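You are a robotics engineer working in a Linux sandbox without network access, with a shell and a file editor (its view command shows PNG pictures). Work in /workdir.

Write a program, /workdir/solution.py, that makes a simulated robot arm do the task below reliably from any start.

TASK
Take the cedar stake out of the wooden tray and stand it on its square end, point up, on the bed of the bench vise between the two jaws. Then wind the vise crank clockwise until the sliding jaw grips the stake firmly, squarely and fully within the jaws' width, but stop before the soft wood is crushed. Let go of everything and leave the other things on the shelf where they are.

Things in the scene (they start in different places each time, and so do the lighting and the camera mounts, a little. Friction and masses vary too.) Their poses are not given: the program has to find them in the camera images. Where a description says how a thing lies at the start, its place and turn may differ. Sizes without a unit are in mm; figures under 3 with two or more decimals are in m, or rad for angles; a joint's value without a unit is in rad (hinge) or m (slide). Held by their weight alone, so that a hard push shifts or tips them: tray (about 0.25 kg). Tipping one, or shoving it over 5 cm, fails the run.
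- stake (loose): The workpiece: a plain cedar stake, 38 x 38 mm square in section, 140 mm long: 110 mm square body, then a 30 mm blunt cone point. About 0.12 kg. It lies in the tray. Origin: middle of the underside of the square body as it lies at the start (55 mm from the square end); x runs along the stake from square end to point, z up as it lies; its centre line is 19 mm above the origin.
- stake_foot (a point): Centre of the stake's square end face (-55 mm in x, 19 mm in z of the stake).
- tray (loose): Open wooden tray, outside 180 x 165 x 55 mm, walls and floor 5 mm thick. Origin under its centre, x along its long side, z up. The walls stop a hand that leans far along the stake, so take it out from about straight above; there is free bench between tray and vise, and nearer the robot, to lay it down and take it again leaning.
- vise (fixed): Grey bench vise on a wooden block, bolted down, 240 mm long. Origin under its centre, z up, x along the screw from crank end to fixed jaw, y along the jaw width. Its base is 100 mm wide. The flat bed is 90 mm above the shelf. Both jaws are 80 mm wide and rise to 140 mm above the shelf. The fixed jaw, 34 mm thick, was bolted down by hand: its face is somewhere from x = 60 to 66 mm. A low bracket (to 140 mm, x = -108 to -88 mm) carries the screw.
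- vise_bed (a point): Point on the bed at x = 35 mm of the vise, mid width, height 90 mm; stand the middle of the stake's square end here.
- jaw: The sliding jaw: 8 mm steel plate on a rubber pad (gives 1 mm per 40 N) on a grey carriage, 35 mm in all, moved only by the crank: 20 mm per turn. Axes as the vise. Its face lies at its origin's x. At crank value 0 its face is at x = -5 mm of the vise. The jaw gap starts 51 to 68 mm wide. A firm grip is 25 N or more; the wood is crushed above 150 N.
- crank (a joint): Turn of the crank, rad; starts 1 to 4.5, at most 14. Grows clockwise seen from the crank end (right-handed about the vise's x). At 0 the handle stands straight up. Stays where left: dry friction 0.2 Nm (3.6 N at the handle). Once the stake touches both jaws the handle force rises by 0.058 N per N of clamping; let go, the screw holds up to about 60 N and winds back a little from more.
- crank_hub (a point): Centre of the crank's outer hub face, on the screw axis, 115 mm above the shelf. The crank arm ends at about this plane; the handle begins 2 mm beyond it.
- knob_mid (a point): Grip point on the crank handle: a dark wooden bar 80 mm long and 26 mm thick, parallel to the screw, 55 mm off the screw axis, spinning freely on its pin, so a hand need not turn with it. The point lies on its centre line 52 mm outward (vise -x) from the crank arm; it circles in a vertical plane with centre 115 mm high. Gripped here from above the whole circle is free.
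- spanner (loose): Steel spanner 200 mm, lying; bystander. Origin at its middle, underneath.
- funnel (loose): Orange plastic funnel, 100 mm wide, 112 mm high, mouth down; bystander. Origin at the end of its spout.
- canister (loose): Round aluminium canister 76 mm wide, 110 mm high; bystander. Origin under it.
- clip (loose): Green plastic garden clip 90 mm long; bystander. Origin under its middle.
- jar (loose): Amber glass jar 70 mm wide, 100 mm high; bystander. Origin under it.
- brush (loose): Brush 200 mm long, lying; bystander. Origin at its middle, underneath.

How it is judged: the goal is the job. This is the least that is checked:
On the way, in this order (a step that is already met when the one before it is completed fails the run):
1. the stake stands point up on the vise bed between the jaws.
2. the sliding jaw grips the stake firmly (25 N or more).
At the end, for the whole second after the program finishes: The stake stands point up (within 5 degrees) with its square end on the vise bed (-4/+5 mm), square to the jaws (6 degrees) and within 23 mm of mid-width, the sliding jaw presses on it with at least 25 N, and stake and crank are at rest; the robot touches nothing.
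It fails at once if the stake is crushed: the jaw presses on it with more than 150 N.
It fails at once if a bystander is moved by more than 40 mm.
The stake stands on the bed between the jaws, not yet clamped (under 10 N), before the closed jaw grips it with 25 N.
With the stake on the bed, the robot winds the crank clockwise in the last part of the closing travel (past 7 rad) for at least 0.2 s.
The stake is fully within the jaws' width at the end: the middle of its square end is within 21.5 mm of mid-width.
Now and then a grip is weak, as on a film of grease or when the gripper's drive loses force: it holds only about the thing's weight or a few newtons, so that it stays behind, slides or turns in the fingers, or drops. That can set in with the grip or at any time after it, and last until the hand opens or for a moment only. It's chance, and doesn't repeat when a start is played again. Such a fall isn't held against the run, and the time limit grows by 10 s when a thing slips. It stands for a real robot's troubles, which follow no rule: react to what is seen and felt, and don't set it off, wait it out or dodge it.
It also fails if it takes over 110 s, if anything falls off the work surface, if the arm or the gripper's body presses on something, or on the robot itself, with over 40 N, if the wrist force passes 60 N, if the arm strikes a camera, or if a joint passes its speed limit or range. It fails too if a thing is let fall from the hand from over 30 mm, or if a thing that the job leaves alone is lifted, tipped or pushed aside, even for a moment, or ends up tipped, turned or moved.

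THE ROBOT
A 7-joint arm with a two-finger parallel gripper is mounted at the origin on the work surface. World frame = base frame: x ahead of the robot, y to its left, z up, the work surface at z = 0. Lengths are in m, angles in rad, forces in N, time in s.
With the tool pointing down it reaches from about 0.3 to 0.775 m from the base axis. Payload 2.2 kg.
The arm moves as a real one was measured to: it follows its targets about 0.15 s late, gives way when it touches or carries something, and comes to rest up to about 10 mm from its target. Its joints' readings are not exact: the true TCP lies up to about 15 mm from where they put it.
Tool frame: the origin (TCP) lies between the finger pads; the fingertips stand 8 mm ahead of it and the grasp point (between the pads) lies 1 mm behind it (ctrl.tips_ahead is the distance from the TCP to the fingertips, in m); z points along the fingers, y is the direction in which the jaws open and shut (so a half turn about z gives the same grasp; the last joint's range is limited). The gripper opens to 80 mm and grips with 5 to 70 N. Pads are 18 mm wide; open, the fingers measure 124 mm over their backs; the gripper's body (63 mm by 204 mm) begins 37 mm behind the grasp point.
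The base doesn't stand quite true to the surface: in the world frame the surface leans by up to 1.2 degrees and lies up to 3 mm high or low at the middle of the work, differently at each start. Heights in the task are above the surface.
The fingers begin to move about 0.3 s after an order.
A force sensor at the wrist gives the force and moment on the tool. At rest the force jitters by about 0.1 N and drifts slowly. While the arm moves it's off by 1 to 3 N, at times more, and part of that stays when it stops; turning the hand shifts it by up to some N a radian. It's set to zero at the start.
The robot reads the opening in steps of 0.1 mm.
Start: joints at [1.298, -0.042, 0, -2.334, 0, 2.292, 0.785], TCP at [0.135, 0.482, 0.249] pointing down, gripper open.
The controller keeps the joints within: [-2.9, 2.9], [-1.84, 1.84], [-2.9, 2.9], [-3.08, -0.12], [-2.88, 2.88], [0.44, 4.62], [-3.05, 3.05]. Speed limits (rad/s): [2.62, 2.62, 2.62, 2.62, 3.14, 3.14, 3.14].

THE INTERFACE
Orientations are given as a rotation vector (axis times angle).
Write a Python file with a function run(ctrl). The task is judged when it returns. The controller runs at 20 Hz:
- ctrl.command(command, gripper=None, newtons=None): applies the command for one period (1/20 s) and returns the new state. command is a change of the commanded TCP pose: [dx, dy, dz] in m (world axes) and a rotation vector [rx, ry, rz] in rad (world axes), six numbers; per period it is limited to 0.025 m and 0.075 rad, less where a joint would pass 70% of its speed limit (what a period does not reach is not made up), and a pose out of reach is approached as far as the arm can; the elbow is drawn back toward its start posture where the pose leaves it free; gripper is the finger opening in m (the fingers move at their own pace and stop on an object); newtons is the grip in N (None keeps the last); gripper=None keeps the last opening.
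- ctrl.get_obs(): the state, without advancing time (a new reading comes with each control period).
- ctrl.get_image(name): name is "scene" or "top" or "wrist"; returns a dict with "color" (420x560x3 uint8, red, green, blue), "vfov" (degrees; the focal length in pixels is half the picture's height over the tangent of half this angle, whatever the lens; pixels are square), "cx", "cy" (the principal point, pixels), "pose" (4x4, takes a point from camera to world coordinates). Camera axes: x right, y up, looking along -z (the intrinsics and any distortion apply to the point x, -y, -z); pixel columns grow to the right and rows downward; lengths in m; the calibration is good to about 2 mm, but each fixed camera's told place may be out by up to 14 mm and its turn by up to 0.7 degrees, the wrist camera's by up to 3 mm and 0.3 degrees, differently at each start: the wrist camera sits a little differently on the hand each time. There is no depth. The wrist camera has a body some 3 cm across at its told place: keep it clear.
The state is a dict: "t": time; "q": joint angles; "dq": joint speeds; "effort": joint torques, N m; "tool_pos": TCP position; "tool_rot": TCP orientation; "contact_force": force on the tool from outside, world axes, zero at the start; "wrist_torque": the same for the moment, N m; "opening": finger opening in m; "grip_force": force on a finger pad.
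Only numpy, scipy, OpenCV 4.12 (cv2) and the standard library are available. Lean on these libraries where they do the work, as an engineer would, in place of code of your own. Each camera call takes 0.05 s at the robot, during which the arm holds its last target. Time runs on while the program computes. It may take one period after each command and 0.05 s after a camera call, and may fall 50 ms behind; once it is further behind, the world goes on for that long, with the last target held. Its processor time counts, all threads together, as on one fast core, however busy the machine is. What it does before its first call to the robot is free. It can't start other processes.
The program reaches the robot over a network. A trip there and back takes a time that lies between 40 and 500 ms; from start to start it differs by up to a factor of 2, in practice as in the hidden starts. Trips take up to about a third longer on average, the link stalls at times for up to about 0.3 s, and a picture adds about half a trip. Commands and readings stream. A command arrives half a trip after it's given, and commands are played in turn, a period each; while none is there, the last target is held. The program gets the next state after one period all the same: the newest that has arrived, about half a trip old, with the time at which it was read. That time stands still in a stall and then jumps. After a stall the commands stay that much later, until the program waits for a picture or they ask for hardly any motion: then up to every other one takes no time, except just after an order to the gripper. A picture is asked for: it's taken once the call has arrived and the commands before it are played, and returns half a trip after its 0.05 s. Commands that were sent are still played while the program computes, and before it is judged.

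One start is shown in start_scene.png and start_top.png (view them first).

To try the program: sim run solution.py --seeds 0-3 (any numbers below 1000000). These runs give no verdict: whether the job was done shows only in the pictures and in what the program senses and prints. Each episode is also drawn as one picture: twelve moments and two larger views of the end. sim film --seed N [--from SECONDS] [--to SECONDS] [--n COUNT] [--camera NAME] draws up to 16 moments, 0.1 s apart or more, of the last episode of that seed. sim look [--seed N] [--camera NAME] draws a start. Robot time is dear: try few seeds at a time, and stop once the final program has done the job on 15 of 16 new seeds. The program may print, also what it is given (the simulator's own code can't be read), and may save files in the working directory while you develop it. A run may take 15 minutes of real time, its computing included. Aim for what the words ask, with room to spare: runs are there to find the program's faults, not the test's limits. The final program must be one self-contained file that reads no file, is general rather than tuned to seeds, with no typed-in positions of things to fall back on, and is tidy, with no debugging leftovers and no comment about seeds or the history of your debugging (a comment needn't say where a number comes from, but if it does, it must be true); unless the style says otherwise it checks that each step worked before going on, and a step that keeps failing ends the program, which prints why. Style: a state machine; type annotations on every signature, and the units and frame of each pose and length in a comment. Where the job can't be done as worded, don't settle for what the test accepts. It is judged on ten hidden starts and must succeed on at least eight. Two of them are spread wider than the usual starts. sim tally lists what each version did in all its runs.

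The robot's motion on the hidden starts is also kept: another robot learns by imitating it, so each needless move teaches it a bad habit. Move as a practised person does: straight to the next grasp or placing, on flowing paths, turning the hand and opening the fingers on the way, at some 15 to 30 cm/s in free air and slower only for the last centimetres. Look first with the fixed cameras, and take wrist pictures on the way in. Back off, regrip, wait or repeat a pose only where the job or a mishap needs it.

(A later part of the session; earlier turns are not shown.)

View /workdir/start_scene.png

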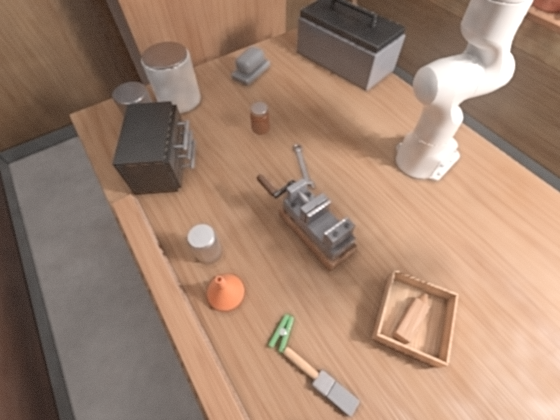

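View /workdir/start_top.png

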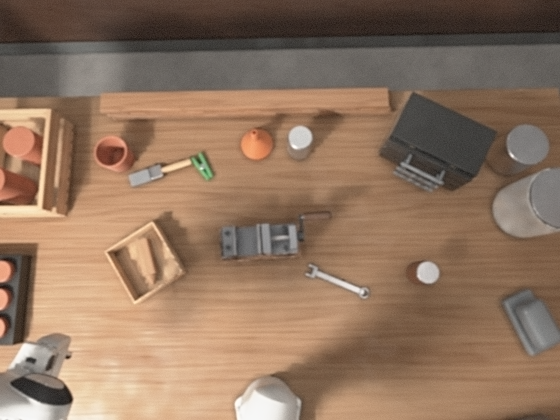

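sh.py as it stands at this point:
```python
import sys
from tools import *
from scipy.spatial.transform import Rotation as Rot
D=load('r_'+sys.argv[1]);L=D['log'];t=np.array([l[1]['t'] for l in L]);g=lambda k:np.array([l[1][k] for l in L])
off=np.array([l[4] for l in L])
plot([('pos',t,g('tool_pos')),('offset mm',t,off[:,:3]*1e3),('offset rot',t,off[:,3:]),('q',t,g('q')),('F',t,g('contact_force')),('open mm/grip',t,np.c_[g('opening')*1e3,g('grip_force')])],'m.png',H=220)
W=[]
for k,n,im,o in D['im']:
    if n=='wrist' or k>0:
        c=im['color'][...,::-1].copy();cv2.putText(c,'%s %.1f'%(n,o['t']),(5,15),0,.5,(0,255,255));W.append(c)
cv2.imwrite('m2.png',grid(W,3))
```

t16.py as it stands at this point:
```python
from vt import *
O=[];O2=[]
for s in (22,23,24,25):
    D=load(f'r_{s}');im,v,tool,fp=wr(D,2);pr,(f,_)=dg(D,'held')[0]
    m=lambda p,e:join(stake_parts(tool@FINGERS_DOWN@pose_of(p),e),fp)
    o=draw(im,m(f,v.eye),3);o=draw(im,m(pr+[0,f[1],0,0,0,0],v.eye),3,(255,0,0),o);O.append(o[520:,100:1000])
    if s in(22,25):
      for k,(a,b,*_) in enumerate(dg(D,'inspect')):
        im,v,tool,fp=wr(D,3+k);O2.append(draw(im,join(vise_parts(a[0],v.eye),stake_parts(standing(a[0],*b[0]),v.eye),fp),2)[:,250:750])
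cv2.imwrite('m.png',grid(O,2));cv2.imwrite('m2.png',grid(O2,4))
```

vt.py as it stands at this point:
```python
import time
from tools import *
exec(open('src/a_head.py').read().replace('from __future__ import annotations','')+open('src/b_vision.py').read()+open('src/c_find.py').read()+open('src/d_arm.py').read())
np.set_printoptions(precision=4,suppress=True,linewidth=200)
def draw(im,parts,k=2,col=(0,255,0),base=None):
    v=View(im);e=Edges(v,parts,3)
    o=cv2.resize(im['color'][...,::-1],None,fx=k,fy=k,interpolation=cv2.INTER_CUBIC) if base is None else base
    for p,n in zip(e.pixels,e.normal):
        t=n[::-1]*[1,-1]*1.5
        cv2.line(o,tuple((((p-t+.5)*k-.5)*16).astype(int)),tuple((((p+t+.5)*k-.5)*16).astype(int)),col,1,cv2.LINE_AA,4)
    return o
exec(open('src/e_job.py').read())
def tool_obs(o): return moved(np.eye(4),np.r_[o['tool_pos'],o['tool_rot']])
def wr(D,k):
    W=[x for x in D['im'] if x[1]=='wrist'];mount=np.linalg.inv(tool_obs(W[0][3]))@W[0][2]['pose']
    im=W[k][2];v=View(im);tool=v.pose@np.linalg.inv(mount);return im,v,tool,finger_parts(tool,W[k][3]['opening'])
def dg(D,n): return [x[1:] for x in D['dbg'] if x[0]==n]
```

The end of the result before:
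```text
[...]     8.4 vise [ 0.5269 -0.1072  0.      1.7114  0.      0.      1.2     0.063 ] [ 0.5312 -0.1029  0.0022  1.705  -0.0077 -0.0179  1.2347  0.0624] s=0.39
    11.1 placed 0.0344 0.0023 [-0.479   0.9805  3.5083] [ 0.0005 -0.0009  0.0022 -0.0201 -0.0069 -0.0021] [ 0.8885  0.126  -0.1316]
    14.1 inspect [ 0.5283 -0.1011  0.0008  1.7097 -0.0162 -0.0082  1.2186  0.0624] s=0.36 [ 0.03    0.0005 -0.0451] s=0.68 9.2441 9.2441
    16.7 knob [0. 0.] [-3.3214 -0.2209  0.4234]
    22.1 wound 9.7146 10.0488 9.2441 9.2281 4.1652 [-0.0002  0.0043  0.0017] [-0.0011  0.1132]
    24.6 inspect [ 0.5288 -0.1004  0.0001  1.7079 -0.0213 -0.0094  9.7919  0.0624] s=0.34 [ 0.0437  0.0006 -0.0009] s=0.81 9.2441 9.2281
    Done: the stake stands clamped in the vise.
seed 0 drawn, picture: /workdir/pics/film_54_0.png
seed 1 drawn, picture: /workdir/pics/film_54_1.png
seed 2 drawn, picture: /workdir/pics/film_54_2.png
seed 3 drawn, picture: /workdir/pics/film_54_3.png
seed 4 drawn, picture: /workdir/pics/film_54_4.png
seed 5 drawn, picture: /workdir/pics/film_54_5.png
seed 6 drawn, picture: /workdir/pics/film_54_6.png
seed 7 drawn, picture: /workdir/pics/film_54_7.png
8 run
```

```bash
cd /workdir; cat > t16.py <<'E'
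from vt import *
import sys
O=[];O2=[]
for s in sys.argv[1:]:
    D=load(f'r_{s}');im,v,tool,fp=wr(D,2);pr,(f,_)=dg(D,'held')[0]
    o=draw(im,join(stake_parts(tool@FINGERS_DOWN@pose_of(f),v.eye),fp),2);O.append(o[330:,80:680])
    a,b,*_=dg(D,'inspect')[0];im,v,tool,fp=wr(D,3);O2.append(draw(im,join(vise_parts(a[0],v.eye),stake_parts(standing(a[0],*b[0]),v.eye),fp),4)[1050:,750:1250])
cv2.imwrite('m.png',grid(O,4));cv2.imwrite('m2.png',grid(O2,4))
E
python3 - <<'E'
s=open('vt.py').read()
s=s.replace("im=W[k][2];v=View(im);tool=v.pose@np.linalg.inv(mount);","im=dict(W[k][2]);im['pose']=moved(im['pose']@np.linalg.inv(mount),kinematics(W[k][3]['q'])[1]@JOINT_ERROR)@mount;v=View(im);tool=v.pose@np.linalg.inv(mount);")
open('vt.py','w').write(s)
E
python3 sh.py 6; cp m.png m3.png; python3 t16.py 0 1 2 3 4 5 6 7; sim film --seed 6 --from 21.4 --to 23 --n 8 --camera scene
```

View /workdir/m.png

View /workdir/m2.png

View /workdir/m3.png

```text
picture: /workdir/pics/part_1_6.png
```

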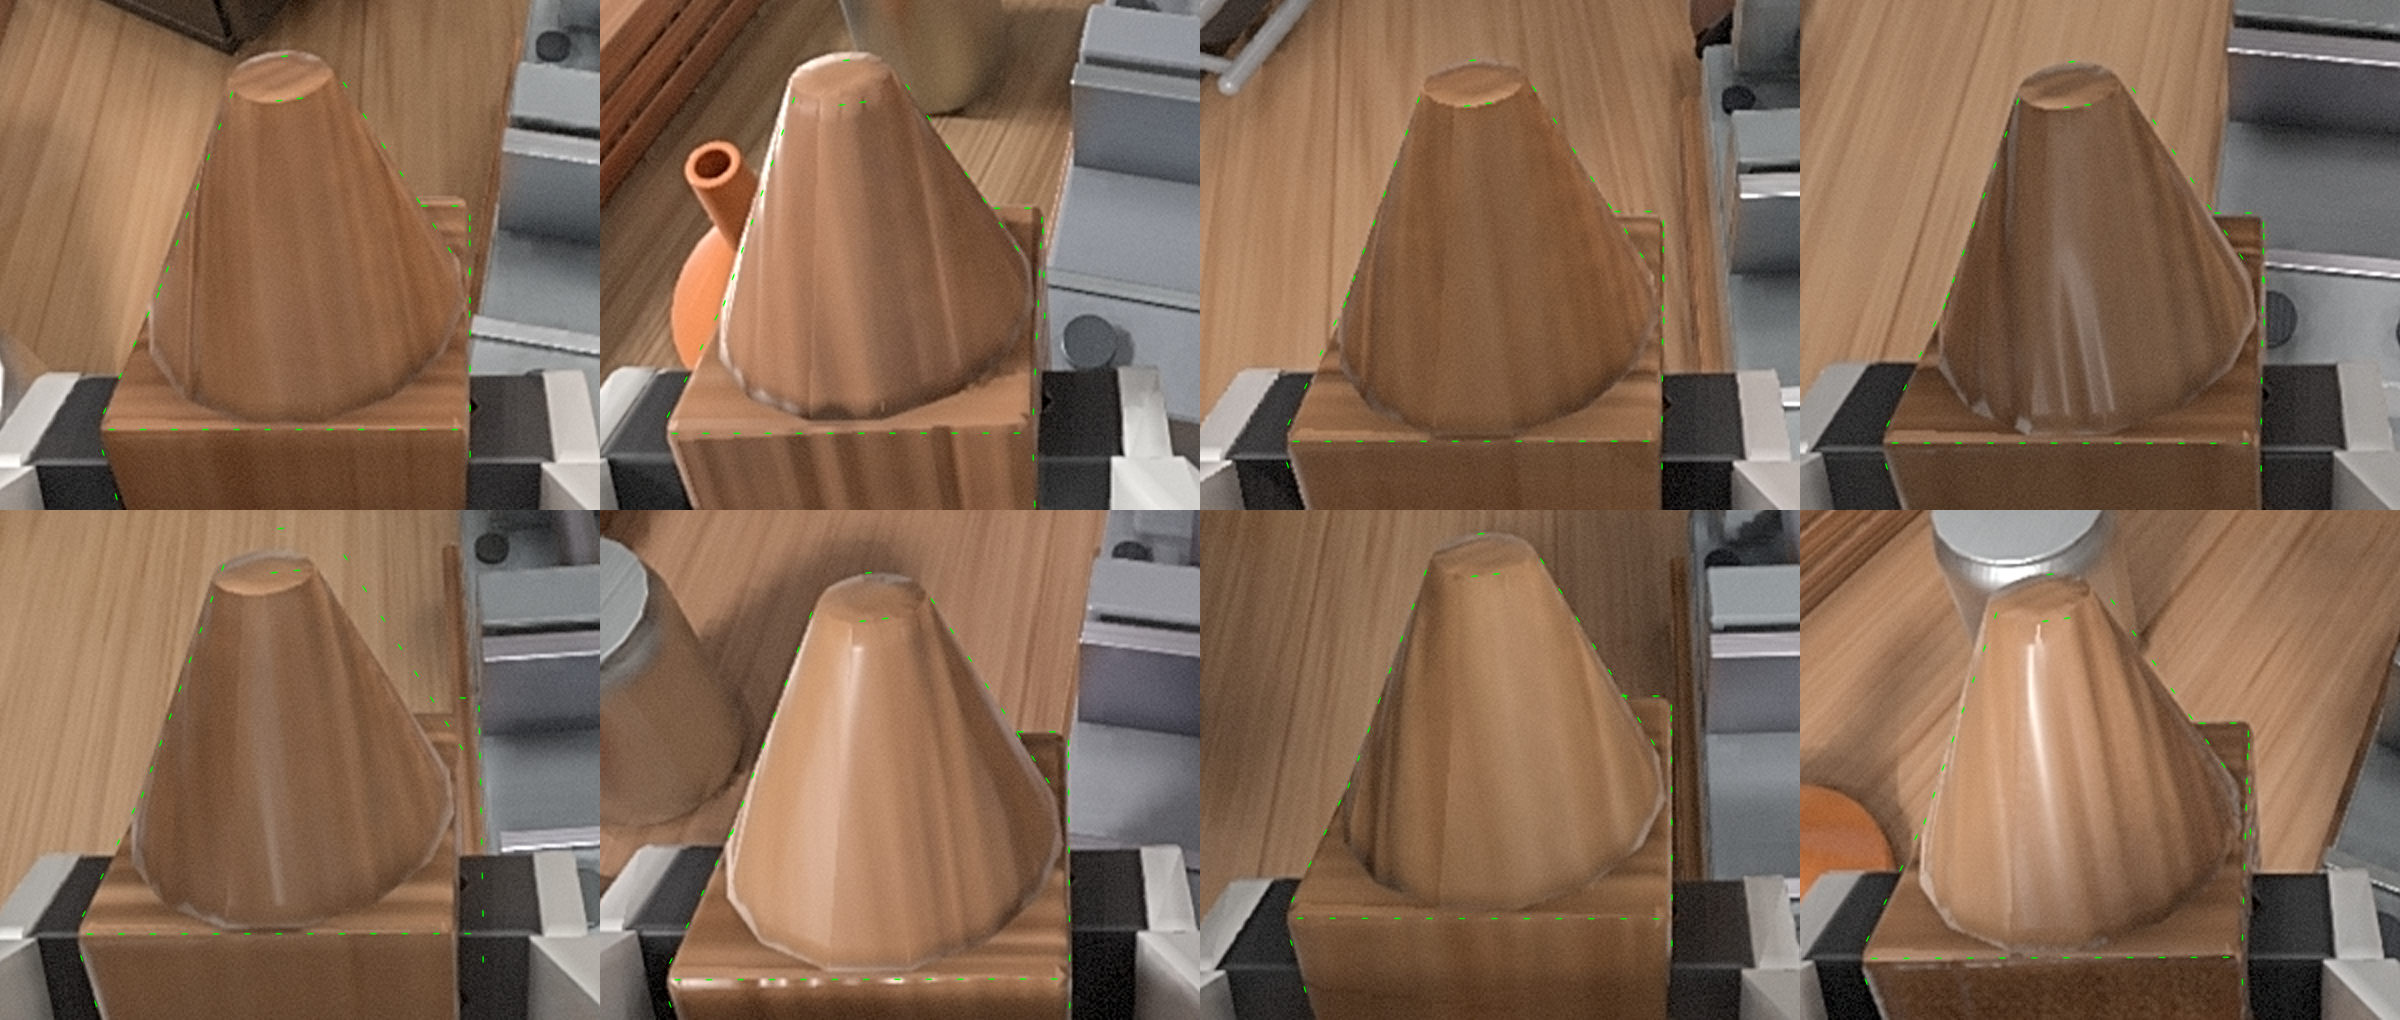

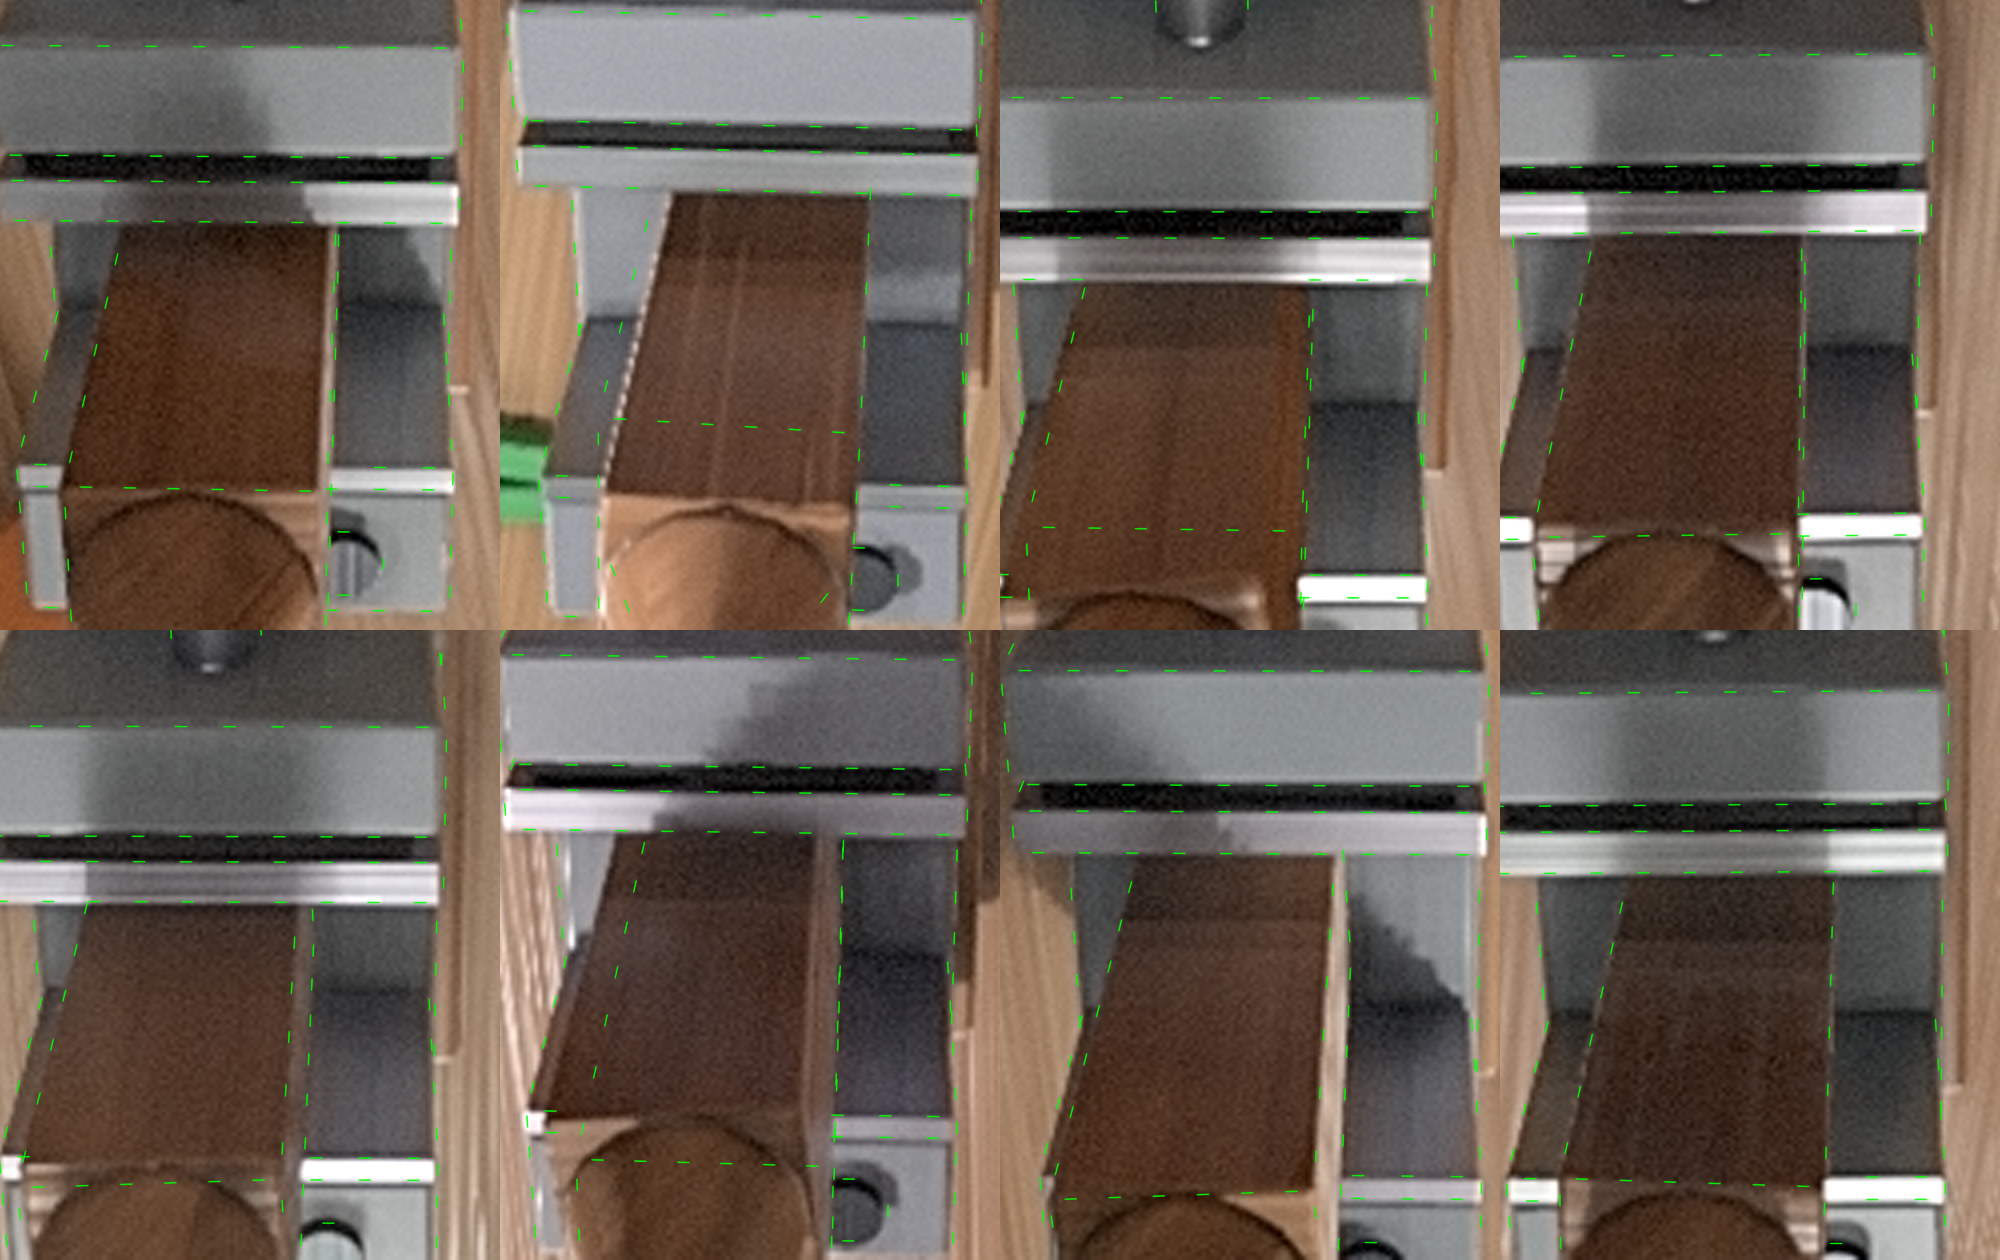

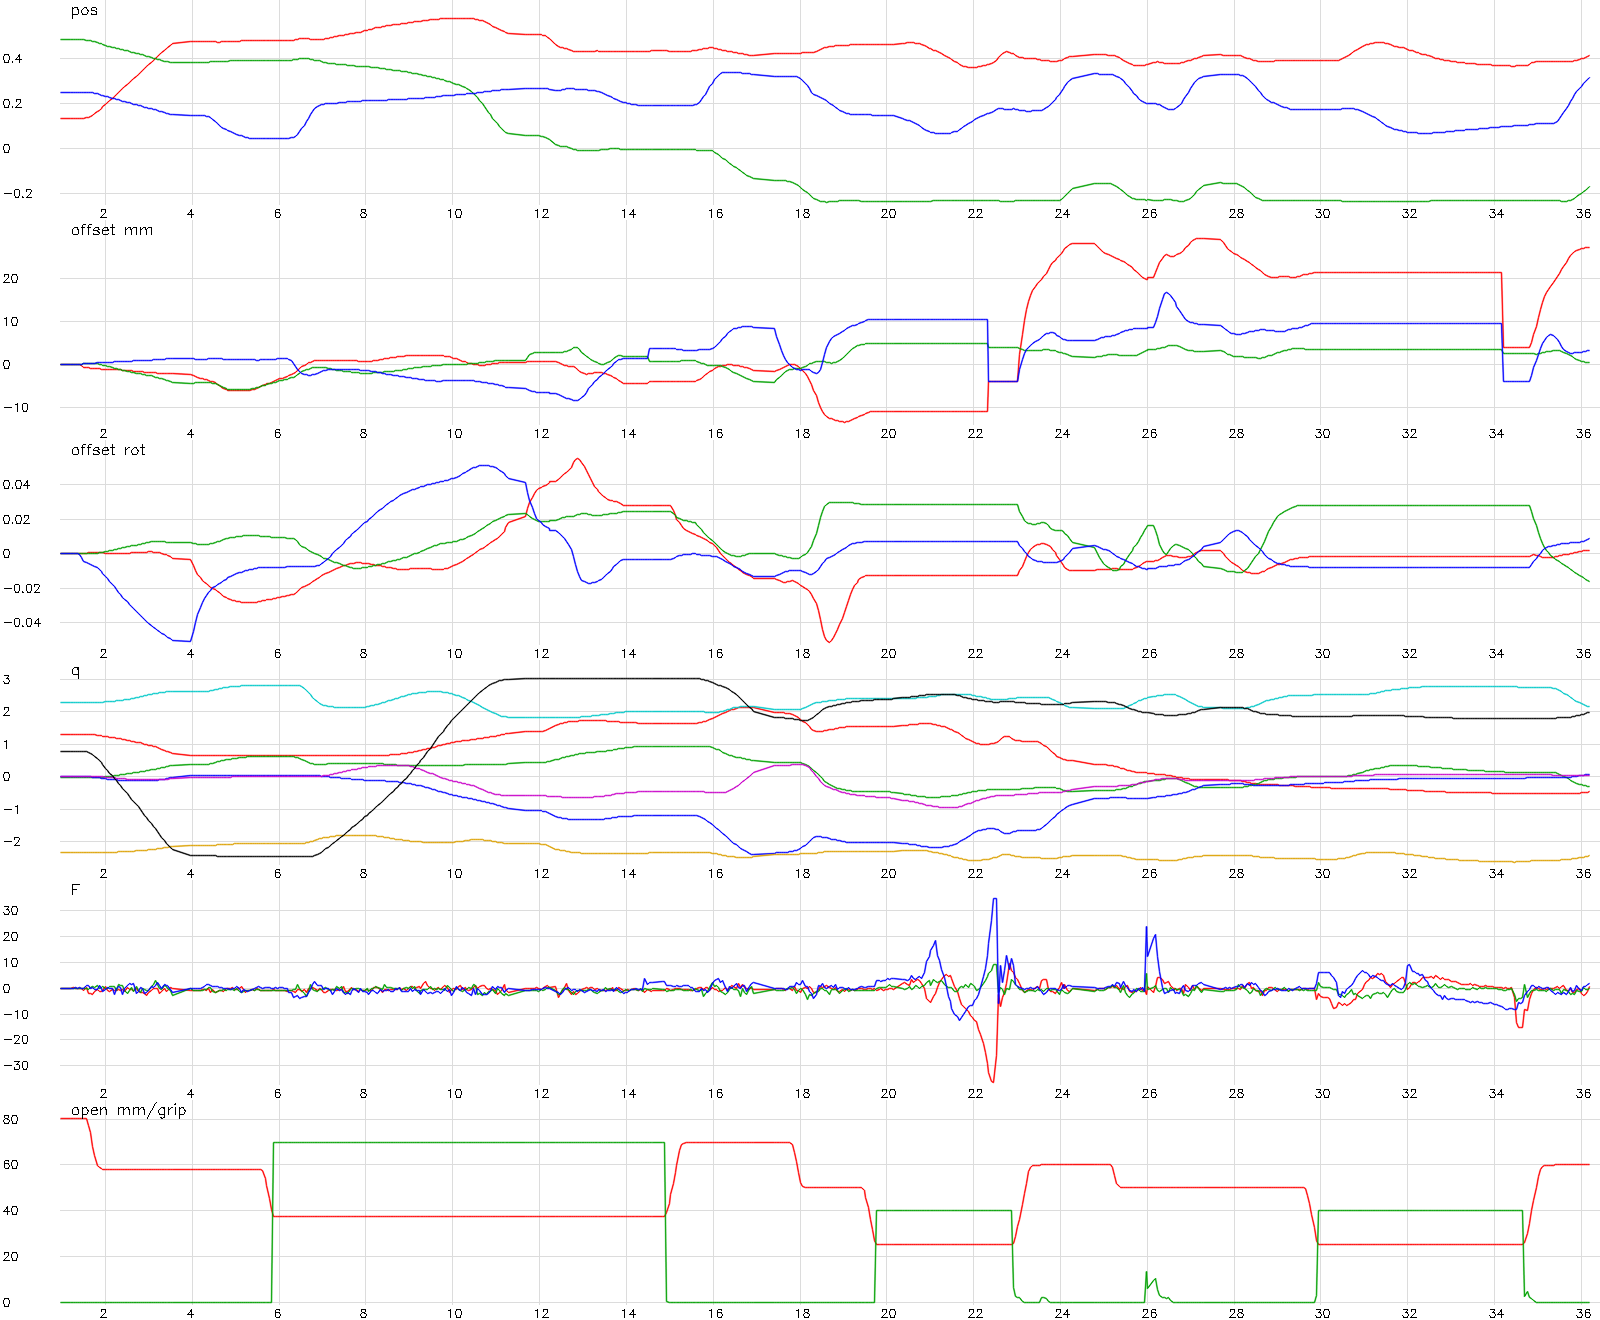

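```bash
cd /workdir; cat > t19.py <<'E'
from vt import *
F=dict(x=.009,y0=0,y1=.0105,z0=-.010,z1=.008)
def pads(tool,op):
    b=box(-F['x'],F['x'],op/2+F['y0'],op/2+F['y1'],F['z0'],F['z1']);return apply(tool,[b,b*[1,-1,1]]),np.array([ALL_EDGES]*2)
O=[]
for s in (0,1,2,3,4,7):
    D=load(f'r_{s}');im,v,tool,fp=wr(D,1);op=[x for x in D['im'] if x[1]=='wrist'][1][3]['opening'];print(op,(np.linalg.inv(tool)@v.pose)[:3,3])
    im['color']=(255*(im['color']/255)**.6).astype('u1')
    O.append(draw(im,pads(tool,op),4)[1240:,:1700])
cv2.imwrite('m.png',grid(O[:4],1))
E
python3 t19.py
```

View /workdir/m.png

```text
0.057989 [ 0.0776  0.0208 -0.0844]
0.057989 [ 0.0776  0.0208 -0.0844]
0.057989 [ 0.0776  0.0208 -0.0843]
0.057989 [ 0.0776  0.0208 -0.0844]
0.057989 [ 0.0776  0.0208 -0.0844]
0.057989 [ 0.0776  0.0208 -0.0844]
```

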